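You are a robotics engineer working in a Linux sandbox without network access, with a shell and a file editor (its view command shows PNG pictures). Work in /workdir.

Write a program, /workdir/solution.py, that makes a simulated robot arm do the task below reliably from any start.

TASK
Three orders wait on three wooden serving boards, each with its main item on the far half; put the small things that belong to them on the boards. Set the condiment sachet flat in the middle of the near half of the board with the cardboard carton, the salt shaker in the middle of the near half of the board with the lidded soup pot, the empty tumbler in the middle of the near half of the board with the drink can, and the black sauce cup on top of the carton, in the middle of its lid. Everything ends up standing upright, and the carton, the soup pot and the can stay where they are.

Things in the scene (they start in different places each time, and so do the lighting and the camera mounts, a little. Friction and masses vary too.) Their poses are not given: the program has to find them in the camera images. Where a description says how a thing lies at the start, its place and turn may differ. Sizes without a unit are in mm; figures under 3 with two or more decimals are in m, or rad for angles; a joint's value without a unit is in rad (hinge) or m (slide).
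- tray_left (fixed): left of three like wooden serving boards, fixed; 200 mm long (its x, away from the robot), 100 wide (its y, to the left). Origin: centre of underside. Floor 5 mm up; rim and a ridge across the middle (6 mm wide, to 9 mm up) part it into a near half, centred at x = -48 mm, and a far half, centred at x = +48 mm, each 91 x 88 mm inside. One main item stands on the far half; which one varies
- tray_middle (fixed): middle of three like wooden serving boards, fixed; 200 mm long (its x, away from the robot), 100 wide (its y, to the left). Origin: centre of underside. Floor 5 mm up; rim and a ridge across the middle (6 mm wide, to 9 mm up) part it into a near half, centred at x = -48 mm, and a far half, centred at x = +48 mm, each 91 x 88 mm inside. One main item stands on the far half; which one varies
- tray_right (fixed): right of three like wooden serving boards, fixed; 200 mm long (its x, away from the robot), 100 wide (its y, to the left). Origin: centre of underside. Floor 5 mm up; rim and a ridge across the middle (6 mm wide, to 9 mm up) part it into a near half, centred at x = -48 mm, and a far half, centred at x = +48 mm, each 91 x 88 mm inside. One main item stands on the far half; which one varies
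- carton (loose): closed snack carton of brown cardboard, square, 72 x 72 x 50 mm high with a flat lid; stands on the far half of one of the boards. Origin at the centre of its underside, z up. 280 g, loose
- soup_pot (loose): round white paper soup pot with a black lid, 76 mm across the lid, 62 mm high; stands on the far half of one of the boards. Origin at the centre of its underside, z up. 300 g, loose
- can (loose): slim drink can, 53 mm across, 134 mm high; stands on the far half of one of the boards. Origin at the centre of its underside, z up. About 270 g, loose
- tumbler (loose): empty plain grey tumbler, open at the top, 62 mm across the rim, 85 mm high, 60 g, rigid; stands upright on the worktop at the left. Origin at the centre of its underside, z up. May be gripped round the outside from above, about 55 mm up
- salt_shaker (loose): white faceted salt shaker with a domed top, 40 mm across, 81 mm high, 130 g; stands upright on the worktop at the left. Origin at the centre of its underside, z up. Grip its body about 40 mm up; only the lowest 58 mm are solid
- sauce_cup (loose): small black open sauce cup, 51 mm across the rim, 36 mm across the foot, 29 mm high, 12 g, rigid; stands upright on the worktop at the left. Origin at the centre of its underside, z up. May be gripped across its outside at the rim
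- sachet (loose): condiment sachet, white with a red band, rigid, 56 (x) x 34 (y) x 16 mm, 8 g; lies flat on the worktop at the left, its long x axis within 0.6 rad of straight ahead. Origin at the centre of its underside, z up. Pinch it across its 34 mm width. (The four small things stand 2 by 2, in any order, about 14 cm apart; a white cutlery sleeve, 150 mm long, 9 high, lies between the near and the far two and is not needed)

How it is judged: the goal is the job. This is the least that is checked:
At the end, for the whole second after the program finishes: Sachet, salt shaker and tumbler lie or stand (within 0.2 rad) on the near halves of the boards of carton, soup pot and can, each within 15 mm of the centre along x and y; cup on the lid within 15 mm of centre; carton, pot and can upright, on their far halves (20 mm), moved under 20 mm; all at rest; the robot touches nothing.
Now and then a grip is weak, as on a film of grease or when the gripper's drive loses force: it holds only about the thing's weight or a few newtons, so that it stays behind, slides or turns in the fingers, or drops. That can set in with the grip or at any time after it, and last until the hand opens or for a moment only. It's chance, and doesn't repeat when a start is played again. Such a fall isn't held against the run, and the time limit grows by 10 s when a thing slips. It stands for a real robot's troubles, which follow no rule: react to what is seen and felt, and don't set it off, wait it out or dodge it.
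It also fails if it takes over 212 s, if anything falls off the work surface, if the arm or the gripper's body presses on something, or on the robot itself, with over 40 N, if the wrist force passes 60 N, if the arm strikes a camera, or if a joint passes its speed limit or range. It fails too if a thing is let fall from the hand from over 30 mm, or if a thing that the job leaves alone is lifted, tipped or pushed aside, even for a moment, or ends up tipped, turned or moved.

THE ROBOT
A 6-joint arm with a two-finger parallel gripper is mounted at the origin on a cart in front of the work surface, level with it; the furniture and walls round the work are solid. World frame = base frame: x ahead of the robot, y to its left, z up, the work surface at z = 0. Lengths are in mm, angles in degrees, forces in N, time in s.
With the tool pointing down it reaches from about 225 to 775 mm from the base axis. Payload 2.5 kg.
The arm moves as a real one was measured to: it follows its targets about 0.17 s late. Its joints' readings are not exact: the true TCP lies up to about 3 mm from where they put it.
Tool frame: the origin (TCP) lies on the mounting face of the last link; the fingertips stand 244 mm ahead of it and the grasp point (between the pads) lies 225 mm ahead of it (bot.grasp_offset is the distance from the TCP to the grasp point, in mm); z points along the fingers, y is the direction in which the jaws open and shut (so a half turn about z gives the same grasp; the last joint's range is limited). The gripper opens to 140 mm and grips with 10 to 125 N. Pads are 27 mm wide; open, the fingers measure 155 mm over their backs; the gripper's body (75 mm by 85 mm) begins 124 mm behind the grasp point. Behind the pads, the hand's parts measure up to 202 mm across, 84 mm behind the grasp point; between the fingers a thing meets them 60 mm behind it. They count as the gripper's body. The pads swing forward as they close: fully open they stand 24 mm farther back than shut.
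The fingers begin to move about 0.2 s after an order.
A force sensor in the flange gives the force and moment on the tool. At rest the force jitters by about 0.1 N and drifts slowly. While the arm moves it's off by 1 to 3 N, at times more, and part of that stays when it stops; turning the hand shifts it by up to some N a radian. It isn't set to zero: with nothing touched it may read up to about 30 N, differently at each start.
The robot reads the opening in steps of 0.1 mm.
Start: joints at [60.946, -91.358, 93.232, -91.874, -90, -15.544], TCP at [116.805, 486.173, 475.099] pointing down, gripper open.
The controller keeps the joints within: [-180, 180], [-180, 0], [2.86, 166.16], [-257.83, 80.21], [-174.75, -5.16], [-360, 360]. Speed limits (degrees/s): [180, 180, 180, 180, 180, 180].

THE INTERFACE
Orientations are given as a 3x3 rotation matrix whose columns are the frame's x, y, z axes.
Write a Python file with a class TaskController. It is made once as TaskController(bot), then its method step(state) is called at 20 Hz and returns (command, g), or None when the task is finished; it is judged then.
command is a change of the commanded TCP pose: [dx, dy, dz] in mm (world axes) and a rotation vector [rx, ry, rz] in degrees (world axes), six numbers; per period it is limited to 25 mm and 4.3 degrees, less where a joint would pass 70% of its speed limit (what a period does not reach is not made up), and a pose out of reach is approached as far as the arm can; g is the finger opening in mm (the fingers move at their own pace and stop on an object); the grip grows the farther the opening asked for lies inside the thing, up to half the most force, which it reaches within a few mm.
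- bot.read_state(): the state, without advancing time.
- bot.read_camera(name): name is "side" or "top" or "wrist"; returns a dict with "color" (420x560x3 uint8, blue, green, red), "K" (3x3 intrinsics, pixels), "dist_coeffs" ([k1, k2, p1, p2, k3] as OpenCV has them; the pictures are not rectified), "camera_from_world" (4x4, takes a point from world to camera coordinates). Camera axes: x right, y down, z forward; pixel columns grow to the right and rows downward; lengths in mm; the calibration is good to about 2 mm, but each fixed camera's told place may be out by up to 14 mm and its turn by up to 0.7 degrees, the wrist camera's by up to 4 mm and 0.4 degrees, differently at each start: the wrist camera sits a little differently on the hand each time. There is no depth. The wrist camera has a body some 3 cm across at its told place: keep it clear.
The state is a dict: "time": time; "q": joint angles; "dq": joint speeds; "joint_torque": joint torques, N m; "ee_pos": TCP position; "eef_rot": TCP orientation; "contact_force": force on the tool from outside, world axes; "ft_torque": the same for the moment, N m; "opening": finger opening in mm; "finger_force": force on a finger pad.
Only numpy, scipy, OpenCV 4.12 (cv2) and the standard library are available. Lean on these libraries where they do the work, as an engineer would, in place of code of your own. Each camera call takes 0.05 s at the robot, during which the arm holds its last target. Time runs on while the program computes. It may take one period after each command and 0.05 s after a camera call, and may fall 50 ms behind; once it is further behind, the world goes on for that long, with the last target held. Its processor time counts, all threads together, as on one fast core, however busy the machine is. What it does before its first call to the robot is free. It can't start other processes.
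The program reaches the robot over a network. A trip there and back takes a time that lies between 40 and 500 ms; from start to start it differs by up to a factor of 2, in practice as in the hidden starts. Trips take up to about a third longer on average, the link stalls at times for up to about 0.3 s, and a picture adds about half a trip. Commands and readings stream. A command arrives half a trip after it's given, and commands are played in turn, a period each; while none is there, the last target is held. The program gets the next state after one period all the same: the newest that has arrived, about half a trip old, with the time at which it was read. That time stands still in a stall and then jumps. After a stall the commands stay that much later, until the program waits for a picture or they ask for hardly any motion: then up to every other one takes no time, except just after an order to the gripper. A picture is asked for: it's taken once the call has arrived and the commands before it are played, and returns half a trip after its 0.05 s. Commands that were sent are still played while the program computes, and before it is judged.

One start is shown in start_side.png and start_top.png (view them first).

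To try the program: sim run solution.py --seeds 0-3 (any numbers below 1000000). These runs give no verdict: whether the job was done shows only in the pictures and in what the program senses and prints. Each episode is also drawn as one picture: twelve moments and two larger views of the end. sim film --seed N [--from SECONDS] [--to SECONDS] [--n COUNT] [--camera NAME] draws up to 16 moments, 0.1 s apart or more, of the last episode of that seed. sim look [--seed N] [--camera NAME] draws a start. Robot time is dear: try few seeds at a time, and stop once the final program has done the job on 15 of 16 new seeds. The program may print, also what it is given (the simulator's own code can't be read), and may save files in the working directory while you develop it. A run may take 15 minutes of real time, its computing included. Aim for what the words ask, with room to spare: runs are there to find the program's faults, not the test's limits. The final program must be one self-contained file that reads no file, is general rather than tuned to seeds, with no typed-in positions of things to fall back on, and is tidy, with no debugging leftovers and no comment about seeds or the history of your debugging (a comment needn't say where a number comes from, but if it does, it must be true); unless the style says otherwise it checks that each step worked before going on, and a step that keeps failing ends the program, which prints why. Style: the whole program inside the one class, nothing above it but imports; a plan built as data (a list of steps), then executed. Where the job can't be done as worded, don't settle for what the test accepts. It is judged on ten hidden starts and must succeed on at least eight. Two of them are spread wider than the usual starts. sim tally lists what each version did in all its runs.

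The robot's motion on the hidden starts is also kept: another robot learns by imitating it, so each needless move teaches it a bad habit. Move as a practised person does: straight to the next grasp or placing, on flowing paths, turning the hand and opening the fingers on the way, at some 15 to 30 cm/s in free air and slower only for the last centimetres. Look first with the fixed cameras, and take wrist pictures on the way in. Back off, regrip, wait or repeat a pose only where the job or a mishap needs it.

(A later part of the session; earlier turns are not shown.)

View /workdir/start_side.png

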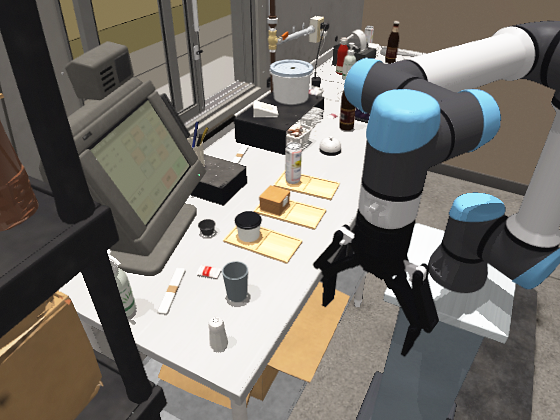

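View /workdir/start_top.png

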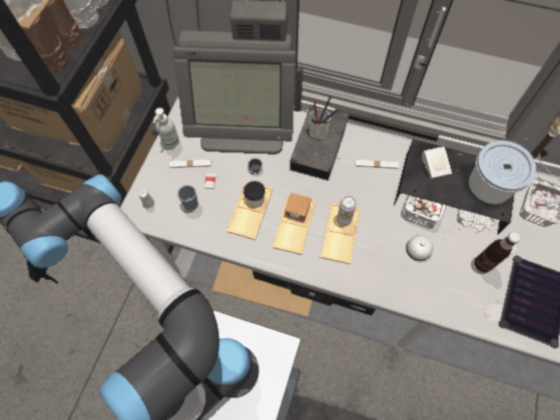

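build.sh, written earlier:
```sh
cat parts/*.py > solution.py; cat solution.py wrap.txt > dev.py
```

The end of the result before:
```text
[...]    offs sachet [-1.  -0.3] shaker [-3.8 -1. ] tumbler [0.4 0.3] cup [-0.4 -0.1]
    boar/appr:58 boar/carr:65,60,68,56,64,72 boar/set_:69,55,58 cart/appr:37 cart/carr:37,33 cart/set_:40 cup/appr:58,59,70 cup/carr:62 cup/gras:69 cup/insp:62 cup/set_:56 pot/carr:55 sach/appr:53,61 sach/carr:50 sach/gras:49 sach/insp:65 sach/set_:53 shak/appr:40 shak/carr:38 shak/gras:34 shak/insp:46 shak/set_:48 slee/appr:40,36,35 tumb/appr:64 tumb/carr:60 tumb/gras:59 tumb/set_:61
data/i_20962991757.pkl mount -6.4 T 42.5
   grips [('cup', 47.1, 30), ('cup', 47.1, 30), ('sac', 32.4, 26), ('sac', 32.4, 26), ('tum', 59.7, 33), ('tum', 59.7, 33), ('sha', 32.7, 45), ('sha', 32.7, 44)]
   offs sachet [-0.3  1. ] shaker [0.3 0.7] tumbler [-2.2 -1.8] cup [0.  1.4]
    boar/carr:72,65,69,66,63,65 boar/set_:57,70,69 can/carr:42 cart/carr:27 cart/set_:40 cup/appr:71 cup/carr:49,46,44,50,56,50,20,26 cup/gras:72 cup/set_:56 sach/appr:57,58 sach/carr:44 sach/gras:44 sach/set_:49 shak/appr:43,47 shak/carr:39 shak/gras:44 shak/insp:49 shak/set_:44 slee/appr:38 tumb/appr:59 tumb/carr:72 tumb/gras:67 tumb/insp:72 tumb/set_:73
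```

```bash
cd /workdir && sh build.sh && wc solution.py && cat solution.py | sed -n 1,520p
```

```bash
cd /workdir && ls pics | tail -30; sim tally
```

```text
 1197  8211 68694 solution.py
import itertools
from collections import Counter, namedtuple

import cv2
import numpy as np
from scipy.interpolate import BSpline
from scipy.optimize import linear_sum_assignment
from scipy.spatial.transform import Rotation, Slerp


class TaskController:
    """Completes three orders: finds boards and things, plans a list of steps and carries it out.

    Lengths are in mm and angles in radians; poses are 4x4 matrices in the base frame.
    """

    class Failure(Exception):
        """A step did not work: why, and which thing is concerned if not the step's own."""

        def __init__(self, reason, thing=None):
            super().__init__(reason)
            self.thing = thing

    # The job: each small thing, the main item whose order it belongs to, and where it goes.
    JOB = {"sachet": ("carton", "board"), "shaker": ("pot", "board"),
           "tumbler": ("can", "board"), "cup": ("carton", "lid")}
    # The steps for a thing. One that had fallen over is looked at from above afterwards; one that is
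    # upside down, or lies where it cannot be stood up in one go, is first laid on a free spot.
    ACTIONS = {"upright": ("approach", "grasp", "carry", "set_down"),
               "lying": ("approach", "grasp", "carry", "set_down", "find"),
               "awkward": ("approach", "grasp", "lay_down", "find")}
    MAINS = ("carton", "pot", "can")

    # Round things as (height, radius) profiles, the others as boxes (x, y, z).
    PROFILE = {"tumbler": [(0, 24.5), (85, 31)], "cup": [(0, 18), (29, 25.5)],
               "shaker": [(0, 19.7), (58, 14.8), (70, 14.7), (77, 11), (81, 4)],
               "pot": [(0, 30), (54, 38), (62, 38)], "can": [(0, 26.5), (124, 26.5), (134, 24)]}
    BOX = {"sachet": (56, 34, 16), "carton": (72, 72, 50), "board": (200, 100, 9), "sleeve": (20, 150, 9)}
    BOARD_FLOOR, BOARD_HALF = 5.0, 48.0

    # The cell: the worktop's extent in x and y, and keep-out boxes round its fixed furnishings
    # as (centre, half sizes, yaw, pitch). They only serve to keep the arm clear.
    WORKTOP = ((325, 790), (-560, 560))
    FURNITURE = [((797, 263, 247), (35, 188, 160), 0.26, 0.48),     # till screen
                 ((836, 263, 12), (120, 140, 12), 0.26, 0.0),       # till foot
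                 ((680, 507, 95), (42, 35, 95), 0.0, 0.0),          # soap bottle
                 ((807, -21, 38), (110, 71, 38), 0.0, 0.0),         # pen stand
                 ((814, -528, 50), (135, 200, 50), 0.0, 0.0),       # hotplate
                 ((680, -428, 30), (45, 66, 30), 0.0, 0.0),         # basket
                 ((489, -467, 28), (40, 40, 28), 0.0, 0.0),         # bell
                 ((562, -644, 120), (35, 35, 120), 0.0, 0.0),       # bottle
                 ((800, 790, 500), (330, 200, 500), 0.0, 0.0)]      # shelves

    # Grips: heights on the thing of the grasp point and of where the pads bear; the opening that
    # goes round it; the opening asked for to hold it.
    Grip = namedtuple("Grip", "height contact wide shut")
    GRIP = {"sachet": Grip(23, 10, 52, 31.5), "shaker": Grip(40, 22, 62, 31),
            "tumbler": Grip(55, 85, 84, 58.5), "cup": Grip(30, 29, 72, 46)}
    MIN_GRIP = 12.0             # N on a pad that count as a sound grip
    TOUCH_FORCE = 4.0           # N of change in the wrist force that count as having set a thing down
    BUMP_FORCE = 22.0           # N of change in the wrist force that count as running into something
    RELEASE_GAP = 2.0           # height above its seat at which a thing is let go
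    PLACE_TOLERANCE = 9.0       # a thing farther than this from its place is put right
    CLEARANCE = 20.0            # kept from everything in free air
    NO_ROOM = 25.0              # the lack of room (see effort) at which the hand might hit something
    MIN_MATCH = 0.27            # an outline counts as seen where it was expected
    FOUND_MATCH = {"sachet": 0.4, "shaker": 0.34, "tumbler": 0.42, "cup": 0.42}     # ... or where it was not
    MAX_FAILURES = 5            # per thing
    MAX_SEARCHES = 9            # per thing

    REACH = 775.0
    PERIOD = 0.05
    SPEED, ACCELERATION, TURN_RATE, JOINT_RATE = 270.0, 750.0, 1.3, 1.9

    # ------------------------------------------------------------------ plan and execution

    def __init__(self, bot):
        cv2.setNumThreads(1)
        self.bot = bot
        self.furniture = [(np.linalg.inv(self.pose(centre, yaw, pitch)), half, 0.0)
                          for centre, half, yaw, pitch in self.FURNITURE]
        cube = np.array(list(itertools.product((-1, 1), repeat=3)))
        self.furniture_corners = [self.apply(np.linalg.inv(inverse), cube * half)
                                  for inverse, half, _ in self.furniture if half[2] < 100]
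        self.scene = {}             # name -> pose; a board is named "board of <main item>"
        self.seen_from = {}         # name -> distance of the wrist picture that measured it
        self.held = None            # (name, pose in the tool frame) of the thing in the hand
        self.grip_picture = None    # (pose in the tool frame, match) as seen when it was gripped
        self.height_doubt = 0.0     # by how much the held thing's underside may be lower than believed
        self.failures, self.searches = Counter(), Counter()
        self.awkward = set()        # things that must be laid on a free spot first
        self.surprised = False      # a closer look has shown that a thing rests otherwise than planned for
        self.missing = set()        # things that a fall has knocked from where they were
        self.hand = None            # commanded tool pose
        self.opening = None         # commanded opening
        self.mount = None           # the wrist camera's pose in the tool frame, as told
        self.mount_error = 0.0      # how far it sees things displaced along the jaws' axis
        self.state = None
        self.program = self.run()

    def step(self, state):
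        self.state = state
        return next(self.program, None)

    def run(self):
        self.hand, self.opening = self.measured_hand(), self.state["opening"]
        try:
            self.survey()
            yield from self.execute(self.make_plan())
            print("Done: all four things are in place.")
        except self.Failure as failure:
            print(f"Stopped: {failure}")

    def make_plan(self):
        """The list of (action, thing) steps: the farthest board first, unless other things are in the way."""
        self.surprised = False
        plan = [("find", thing) for thing in sorted(self.missing)]
        left, gone = [thing for thing in self.JOB if not self.in_place(thing)], []
        self.awkward = set()
        for thing in left:
            posture = self.posture(self.scene[thing])
            if posture == "inverted" or (posture == "lying" and self.choose_grasp(thing, ignore=left)[2] > 22):
                self.awkward.add(thing)
        while left:
            thing = min(left, key=lambda t: self.reason_to_wait(t, left, gone) + self.seat(t)[1, 3])
            case = "awkward" if thing in self.awkward else self.posture(self.scene[thing])
            plan += [(action, thing) for action in self.ACTIONS[case]]
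            left.remove(thing)
            gone.append(thing)
        return plan + [("inspect", None)]

    def reason_to_wait(self, thing, left, gone):
        """How much the things still to be moved are in the way of grasping or of placing this one."""
        others = [self.body(other, self.scene[other]) for other in left if other != thing]
        seat_taken = self.distance(self.seat(thing)[None, :3, 3] + (0, 0, 15), others)[0] < 45
        hemmed_in = self.choose_grasp(thing, ignore=gone)[2] - self.choose_grasp(thing, ignore=gone + left)[2] if others else 0
        return 5000 * seat_taken + 40 * max(hemmed_in, 0)

    def execute(self, plan):
        """Runs the steps. One that fails with the thing in hand is tried again; else the thing is sought and the plan remade."""
        while plan:
            action, thing = plan.pop(0)
            try:
                yield from getattr(self, action)(thing)
                if action == "find" or self.surprised:
                    plan = self.make_plan()
            except self.Failure as failure:
                thing = failure.thing or thing
                print(f"{action} ({thing}) failed: {failure}")
                self.failures[thing] += 1
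                if thing is None or self.failures[thing] >= self.MAX_FAILURES:
                    raise self.Failure(f"{action} ({thing}) cannot be done: {failure}")
                if not self.held:
                    plan = [("find", thing)]
                elif action == "set_down":
                    plan = [("carry", thing), (action, thing)] + plan
                else:
                    plan = [(action, thing)] + plan

    # ------------------------------------------------------------------ steps

    def survey(self):
        """Finds everything, to a centimetre or two, with the fixed cameras; checks the wrist camera on the fingers."""
        top, side, wrist = (self.prepare(self.bot.read_camera(name)) for name in ("top", "side", "wrist"))
        self.mount = np.linalg.inv(self.hand) @ wrist["camera"]
        fingers, score = self.fit("fingers", wrist, self.hand, [(0, 8, 1), (1, 8, 1)], self.hand)
        if score > 0.15:
            self.mount_error = (np.linalg.inv(self.hand) @ fingers)[1, 3]
        top, side = self.aligned(top, side)
        boards = self.find_boards(top)
        for main, index in self.find_mains(top, boards).items():
            self.scene[f"board of {main}"] = boards[index]
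            self.scene[main] = boards[index] @ self.pose((self.BOARD_HALF, 0, self.BOARD_FLOOR))
        self.scene.update(self.find_small_things(top, side, boards[0]))

    def approach(self, thing):
        """Brings the opened hand over the thing and measures the thing from there."""
        grasp, opening, _ = self.choose_grasp(thing)
        top = self.apply(self.scene[thing], self.solid(thing))[:, 2].max()
        rise = max(top + 80, 110) - self.grasp_point(grasp)[2]
        yield from self.travel(self.hover(grasp, rise, opening), opening)
        view, expected = self.look(), self.scene[thing]
        if self.searches[thing]:
            # After a fall it may have rolled on, or have been misjudged from afar.
            spots = self.worktop_grid(4).reshape(-1, 3)
            spots = spots[np.linalg.norm((spots - self.middle(thing))[:, :2], axis=1) < 40]
            T, score = self.search_fallen(thing, view, spots) if len(spots) else (None, 0)
            seen = score > self.FOUND_MATCH[thing]
            if seen:
                self.scene[thing], self.surprised = T, T[:3, 2] @ expected[:3, 2] < 0.7
        else:
            seen = self.measure(view, thing)
        if not seen:
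            raise self.Failure("the wrist camera does not show it where it was expected")

    def grasp(self, thing):
        """Comes down round the thing, closes, and checks the grip by feel and by sight."""
        grasp, self.opening, _ = self.choose_grasp(thing, near=self.hand)
        obstacles = self.obstacles([thing], boards=False)
        if self.effort(grasp[None], self.opening, obstacles, grasp)[0][0] > self.NO_ROOM:
            raise self.Failure("there is no room for the fingers")
        yield from self.descend(grasp)
        upright = self.posture(self.scene[thing]) == "upright"
        wide, shut = self.opening, self.GRIP[thing].shut - (0 if upright else 2.5)
        for _ in range(3):
            self.opening = shut
            yield from self.hold(8)
            view = self.look()
            if self.state["finger_force"] >= self.MIN_GRIP and self.state["opening"] < shut + 12:
                break
            if self.state["opening"] < shut + 1:
                shut -= 3                       # narrower here than expected
            else:
                print(f"poor grip on the {thing}: gripping afresh")
                self.opening = wide
                yield from self.hold(7)
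        else:
            self.opening = wide
            yield from self.hold(7)
            raise self.Failure("the fingers get no sound grip on it")
        self.height_doubt = 0.0 if upright else 5.0
        grip = self.gripped(self.hand, self.scene.pop(thing))
        self.held = thing, grip
        seen, score = self.fit(thing, view, view["hand"] @ grip, [(0, 6, 1.5), (1, 3, 1.5)], view["hand"])
        self.grip_picture = np.linalg.inv(view["hand"]) @ seen, score

    def carry(self, thing):
        """Takes the thing to just above its place, and measures the grip and the place from there."""
        release = self.choose_release(thing, self.seats(thing))
        yield from self.travel(self.hover(release, 40 + self.height_doubt, self.opening), self.opening)
        view = self.look()
        self.check_grip(view)
        board = f"board of {self.JOB[thing][0]}"
        if self.looking_down():
            if not self.measure(view, board) and board not in self.seen_from:
                raise self.Failure(f"the wrist camera does not show the {board}")
            if self.support(thing) == "carton":
                self.refit(self.past(view, thing), "carton", 10)

    def set_down(self, thing):
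        """Lowers the thing, lets go, and checks that it stands in its place."""
        yield from self.let_go(self.choose_release(thing, self.seats(thing), near=self.hand))
        self.scene[thing][2, 3] = self.seat(thing)[2, 3]
        view = self.look()
        if self.state["opening"] < self.opening - 4:
            yield from self.hold(10)
            view = self.look()
        if not self.refit(view, thing, 10):
            raise self.Failure("it does not stand where it was let go")
        if self.looking_down():
            self.refit(self.past(view, thing), self.support(thing), 12)
            if not self.in_place(thing):
                raise self.Failure("it stands off the middle of its place")

    def lay_down(self, thing):
        """Puts the thing on its side on a free part of the worktop, from where it can be stood up."""
        self.height_doubt = 0.0
        release = self.choose_release(thing, self.beds(thing, self.grasp_point(self.hand)), near=self.hand)
        yield from self.travel(self.hover(release, 35, self.opening), self.opening)
        yield from self.let_go(self.pose((0, 0, 4)) @ release)
        yield from self.hold(4)

    def let_go(self, release):
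        """Lowers the held thing to the release pose, by feel if its height is in doubt, and opens the fingers."""
        yield from self.descend(self.pose((0, 0, self.height_doubt)) @ release)
        if self.height_doubt:
            yield from self.feel_down(self.height_doubt + 8)
        (thing, grip), self.held = self.held, None
        self.scene[thing] = self.hand @ grip
        self.opening = self.GRIP[thing].wide
        yield from self.hold(7)

    def inspect(self, _):
        """Lifts the hand clear and checks everything that it can see from there."""
        yield from self.travel(self.hover(self.hand, 110, self.opening), self.opening)
        view = self.look()
        for thing in self.JOB:
            unseen = self.in_view(view, thing) and not self.refit(view, thing, 6)
            if unseen or not self.in_place(thing):
                raise self.Failure("it is no longer in its place", thing)

    def find(self, thing):
        """Looks for a thing that is not as it should be: near where it last was, then along the worktop."""
        self.missing.discard(thing)
        self.searches[thing] += 1
        if self.searches[thing] > self.MAX_SEARCHES:
            raise self.Failure("it will not stay upright in its place")
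        last = self.middle(thing)
        stations = sorted(((520, y, 0) for y in (-280, 0, 280)), key=lambda spot: abs(spot[1] - last[1]))
        # From a little to one side, which way up it is shows better; a new try gets a new view.
        aside = np.array([0, 100 * (-1) ** self.searches[thing], 0])
        for spot in [last] + stations:
            yield from self.travel(self.lookout(spot + aside), 120)
            T, score = self.locate(self.look(), thing, last)
            if score > self.FOUND_MATCH[thing]:
                self.scene[thing] = T
                return
        self.failures[thing] += 1
        raise self.Failure("it is nowhere to be seen")

    # ------------------------------------------------------------------ what is where

    def support(self, thing):
        main, surface = self.JOB[thing]
        return main if surface == "lid" else f"board of {main}"

    def seat(self, thing):
        """The pose in which the thing should end up."""
        on_lid = self.JOB[thing][1] == "lid"
        offset = (0, 0, self.height("carton")) if on_lid else (-self.BOARD_HALF, 0, self.BOARD_FLOOR)
        return self.scene[self.support(thing)] @ self.pose(offset)

    def middle(self, thing):
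        return self.scene[thing][:3, 3] + self.height(thing) / 2 * self.scene[thing][:3, 2]

    def seats(self, thing):
        """The seat in every spin about the vertical that is as good."""
        spins = np.arange(-180, 180, 10) if thing in self.PROFILE else (0, 180)
        return [self.seat(thing) @ self.pose(yaw=np.radians(spin)) for spin in spins]

    def beds(self, thing, point):
        """Poses in which the thing lies crosswise on the roomiest bit of worktop near this point."""
        spots = self.worktop_grid(20)[4:14].reshape(-1, 3)
        room = self.distance(spots + (0, 0, 5), self.obstacles([thing]))
        room = np.minimum(room, self.WORKTOP[1][1] - np.abs(spots[:, 1]) - 60)
        spot = spots[np.argmax(np.minimum(room, 100) - 0.1 * np.linalg.norm(spots - point, axis=1))]
        return [self.pose(spot) @ self.lying_pose(thing, yaw) @ self.pose((0, 0, -self.height(thing) / 2), spin)
                for yaw in np.radians([-110, -90, -70, 70, 90, 110]) for spin in (0, np.pi)]

    def looking_down(self):
        return self.hand[2, 2] < -0.85

    @staticmethod
    def gripped(hand, T):
        """A thing's pose in the tool frame once the fingers have centred it and squared it up with the pads."""
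        grip = np.linalg.inv(hand) @ T
        axis = grip[:3, 2] * (1, 0, 1) / np.hypot(grip[0, 2], grip[2, 2])
        across = np.array([0, np.copysign(1, grip[1, 1]), 0])
        grip[:3, :3] = np.c_[np.cross(across, axis), across, axis]
        grip[1, 3] = 0
        return grip

    def in_place(self, thing):
        if thing not in self.scene:
            return False
        off = np.linalg.inv(self.seat(thing)) @ self.scene[thing]
        askew = thing not in self.PROFILE and abs(off[0, 1]) > 0.35
        return np.abs(off[:3, 3]).max() < self.PLACE_TOLERANCE and off[2, 2] > np.cos(0.1) and not askew

    def surface_height(self, points):
        """Height of what a thing would rest on at these points: the worktop, a board or a lid."""
        heights = np.zeros(len(points))
        for name, T in self.scene.items():
            kind = name.split()[0]
            if kind in ("board", "carton", "pot"):
                inside = self.distance(points * (1, 1, 0) + (0, 0, 7), [self.body(kind, T)]) < 0
                heights = np.maximum(heights, inside * (self.BOARD_FLOOR + (kind != "board") * self.height(kind)))
        return heights

    def measured_hand(self):
        T = self.pose(self.state["ee_pos"])
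        T[:3, :3] = self.state["eef_rot"]
        return T

    def look(self):
        """A wrist picture, with the fingers masked out and the hand's pose when it was taken."""
        view = self.prepare(self.bot.read_camera("wrist"))
        self.state = self.bot.read_state()
        hand = view["camera"] @ np.linalg.inv(self.mount)
        view = {**self.shifted(view, -self.mount_error * hand[:3, 1]), "hand": hand}
        return self.hidden(view, [self.apply(hand, part) for part in self.finger_parts(self.state["opening"])], 2)

    def past(self, view, *names):
        """The view with these things masked out."""
        poses = {**self.scene, self.held[0]: view["hand"] @ self.held[1]} if self.held else self.scene
        return self.hidden(view, [self.apply(poses[name], self.solid(name)) for name in names], 2)

    def in_view(self, view, name):
        """Whether enough of this thing shows in the picture, past the fingers and any taller thing."""
        kind = name.split()[0]
        if kind == "board":
            points, needed = self.rectangle(130, 110, 8, 24, x=-50), 0.85
        else:
            points, needed = self.solid(kind), 0.7
            view = self.past(view, *(other for other in self.scene.keys() & self.PROFILE.keys()
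                                     if self.height(other) > self.height(kind)))
        return self.sample(view["open"], self.project(view, self.apply(self.scene[name], points))[None]).mean() > needed

    def measure(self, view, target):
        """Updates the target's pose from a wrist picture, and that of anything seen closer than before."""
        if self.held:
            view = self.past(view, self.held[0])
        first, before = not self.seen_from, self.scene[target][:3, 3].copy()
        if not self.refit(view, target, 18 if target in self.seen_from else 32):
            return False
        if first:
            # The fixed cameras' error is much the same for everything that they found.
            for name in self.scene.keys() - self.seen_from.keys():
                self.scene[name] = self.pose(self.scene[target][:3, 3] - before) @ self.scene[name]
        self.refresh(view, self.scene)
        return True

    def refresh(self, view, names):
        for name in list(names):
            T = self.scene[name]
            closer = np.linalg.norm(T[:3, 3] - view["camera"][:3, 3]) < 0.9 * self.seen_from.get(name, np.inf)
            if closer and self.in_view(view, name):
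                self.refit(view, name, 8 if name in self.seen_from else 12 if name in self.MAINS else 20)

    def refit(self, view, name, span, turn=0.2):
        """Fits a thing near its known pose; keeps the result and says so if the picture does show it."""
        kind, T = name.split()[0], self.scene[name]
        T, score = self.fit(kind, view, T, self.resting_freedoms(kind, T, span, 0.05 if kind == "board" else turn))
        if score < self.MIN_MATCH * (0.65 if kind == "carton" else 1):    # brown on wood makes a faint outline
            return False
        if kind == "board" and name.split()[-1] not in self.seen_from:
            self.scene[name.split()[-1]] = T @ self.pose((self.BOARD_HALF, 0, self.BOARD_FLOOR))
        self.scene[name] = T
        self.seen_from[name] = np.linalg.norm(T[:3, 3] - view["camera"][:3, 3])
        return True

    def locate(self, view, thing, spot):
        """The best pose and match of a thing anywhere in this view, trying the surroundings of a spot first."""
        others = [name for name in (*self.JOB, "sleeve") if name != thing]
        standing = [name for name in others if not self.in_view(view, name) or self.refit(view, name, 30, 0.4)]
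        self.missing |= set(others) - set(standing) - {"sleeve"}
        self.refresh(view, [name for name in self.scene if name not in (*others, thing)])
        view = self.past(view, "can", *standing)
        grid = self.worktop_grid(4).reshape(-1, 3)
        at_middle = (grid + (0, 0, 1) * (self.surface_height(grid)[:, None] + 15))[None]
        possible = (self.sample(view["open"], self.project(view, at_middle))[0] > 0.5)
        possible &= self.distance(at_middle[0], self.obstacles([thing, *others], boards=False)) > 13
        if thing in self.PROFILE:       # grey, white or black: not where the picture shows wood
            yellow = self.sample(view["maps"]["yellow"], self.project(view, at_middle))[0]
            possible &= yellow < self.bare_worktop(view)[1] + 0.14
        # Edges that are known to be something else must not pass for the thing's.
        known = [self.apply(T, self.solid(name.split()[0])) for name, T in self.scene.items()
                 if name.split()[0] in ("board", "carton", "pot")]
        view = self.hidden(self.hidden(view, known, 3, filled=False), self.furniture_corners, 0)
        close = np.linalg.norm(grid[:, :2] - spot[:2], axis=1) < 130
        best = None, 0.0
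        for spots in (grid[possible & close], grid[possible & ~close]):
            if len(spots) and best[1] < self.FOUND_MATCH[thing] + 0.05:
                best = max(best, self.search_fallen(thing, view, spots), key=lambda fit: fit[1])
        return best

    def check_grip(self, view):
        """Compares the held thing with how it sat when gripped, and allows for any sliding or turning."""
        self.check_held()
        (thing, grip), (before, before_score), hand = self.held, self.grip_picture, view["hand"]
        _, same_score = self.fit(thing, view, hand @ before, [(0, 0, 0.5), (1, 0, 0.5)], hand)
        if same_score > 0.7 * before_score:
            return
        # It can turn about where the pads bear on it, and slide down until that point leaves the tips.
        contact = self.pose(self.apply(before, np.array([[0, 0, self.GRIP[thing].contact]]))[0])
        slide = (self.knuckle_z(self.opening) + 79 - contact[2, 3] + 30 * (thing == "shaker")) / 2
        fits = [self.fit(thing, view, hand @ self.pose((0, 0, slide)) @ contact @ self.pose(pitch=turn) @ np.linalg.inv(contact) @ before,
                         [(0, 4, 2), (2, slide, 3), (4, 0.12, 0.06)], hand @ self.pose((0, 0, slide)) @ contact)
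                for turn in np.arange(-0.9, 1, 0.3)]
        now, score = max(fits, key=lambda fit: fit[1])
        if score > max(same_score + 0.12, self.MIN_MATCH + 0.05):
            now = np.linalg.inv(hand) @ now
            self.held, self.grip_picture = (thing, now @ np.linalg.inv(before) @ grip), (now, score)
            self.height_doubt = 7.0
            print(f"the {thing} has moved in the fingers")
        elif self.state["finger_force"] < 1:
            self.lose()
        elif same_score < 0.5 * before_score:
            self.height_doubt = 35.0

    def check_held(self):
        """The fingers only reach the opening asked for, without force, when nothing is between them."""
        if self.held and self.state["finger_force"] < 1 and self.state["opening"] < self.opening + 0.25:
            self.lose()

    def lose(self):
        thing, grip = self.held
        spot = (self.measured_hand() @ grip)[:3, 3] * (1, 1, 0)
        self.scene[thing] = self.pose(spot + (0, 0, self.surface_height(spot[None])[0]))
        self.held = None
        raise self.Failure("it slipped out of the fingers")

    # ------------------------------------------------------------------ geometry

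    @staticmethod
    def pose(xyz=(0, 0, 0), yaw=0.0, pitch=0.0):
        T = np.eye(4)
        T[:3, :3] = Rotation.from_euler("ZY", [yaw, pitch]).as_matrix()
        T[:3, 3] = xyz
        return T

    @staticmethod
    def apply(T, points):
        """Points (m, 3) under one pose, or under each of several."""
        return points @ np.swapaxes(T[..., :3, :3], -1, -2) + T[..., None, :3, 3]

    @staticmethod
    def yaw_of(T):
        return np.arctan2(T[1, 0], T[0, 0])

    @staticmethod
    def posture(T):
        return "upright" if T[2, 2] > 0.7 else "inverted" if T[2, 2] < -0.7 else "lying"

    @staticmethod
    def ring(z, radius, n=32):
        a = np.linspace(0, 2 * np.pi, n, endpoint=False)
        return np.c_[radius * np.cos(a), radius * np.sin(a), np.full(n, float(z))]

    @staticmethod
    def resample(corners, n, spacing=None):
        """n points round a closed polygon, evenly spread as measured in `spacing` (default: itself)."""
        ruler = corners if spacing is None else spacing
        s = np.r_[0, np.cumsum(np.linalg.norm(np.roll(ruler, -1, 0) - ruler, axis=1))]
        at = (np.arange(n) + 0.5) * s[-1] / n
        return np.stack([np.interp(at, s, np.r_[c, c[0]]) for c in corners.T], axis=1)

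    def rectangle(self, size_x, size_y, z, n, x=0.0):
        signs = np.array([(1, 1), (-1, 1), (-1, -1), (1, -1)])
        return self.resample(np.c_[signs * (size_x / 2, size_y / 2) + (x, 0), np.full(4, float(z))], n)
```

```text
film_26_3.png
film_28_4.png
film_28_5.png
film_32_4.png
film_32_5.png
film_32_6.png
film_32_7.png
film_36_4.png
film_36_5.png
film_36_6.png
film_36_7.png
film_44_10.png
film_44_11.png
film_44_12.png
film_44_13.png
film_44_14.png
film_44_15.png
film_44_8.png
film_44_9.png
look_1.png
look_2.png
look_3.png
look_4.png
look_5.png
o_side.png
o_top.png
part_0_0.png
part_1_0.png
part_2_7.png
w.png
version 1, probe0.py: 12 runs, on seeds 0-11; peak wrist force 0 N, highest fall 0 mm, largest shift of a thing to be left alone 0 mm
version 2, probe1.py: 4 runs, on seeds 0-3; peak wrist force 1 N, highest fall 0 mm, largest shift of a thing to be left alone 0 mm
version 3, probe2.py: 1 runs, on seeds 3; peak wrist force 1 N, highest fall 0 mm, largest shift of a thing to be left alone 0 mm
version 4, dev.py: 1 runs, on seeds 1; peak wrist force 5 N, highest fall 0 mm, largest shift of a thing to be left alone 0 mm
version 5, dev.py: 4 runs, on seeds 0-3; peak wrist force 60 N, highest fall 0 mm, largest shift of a thing to be left alone 0 mm
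version 6, dev.py: 4 runs, on seeds 0-3; peak wrist force 57 N, highest fall 0 mm, largest shift of a thing to be left alone 0 mm
version 7, drop.py: 2 runs, on seeds 4-5; peak wrist force 28 N, highest fall 97 mm, largest shift of a thing to be left alone 69 mm
version 8, drop.py: 4 runs, on seeds 4-7; peak wrist force 17 N, highest fall 73 mm, largest shift of a thing to be left alone 263 mm
version 9, drop.py: 4 runs, on seeds 4-7; peak wrist force 69 N, highest fall 906 mm, largest shift of a thing to be left alone 128 mm
version 10, dev.py: 8 runs, on seeds 8-15; peak wrist force 10 N, highest fall 0 mm, largest shift of a thing to be left alone 0 mm
The program as it stands hasn't run.
```

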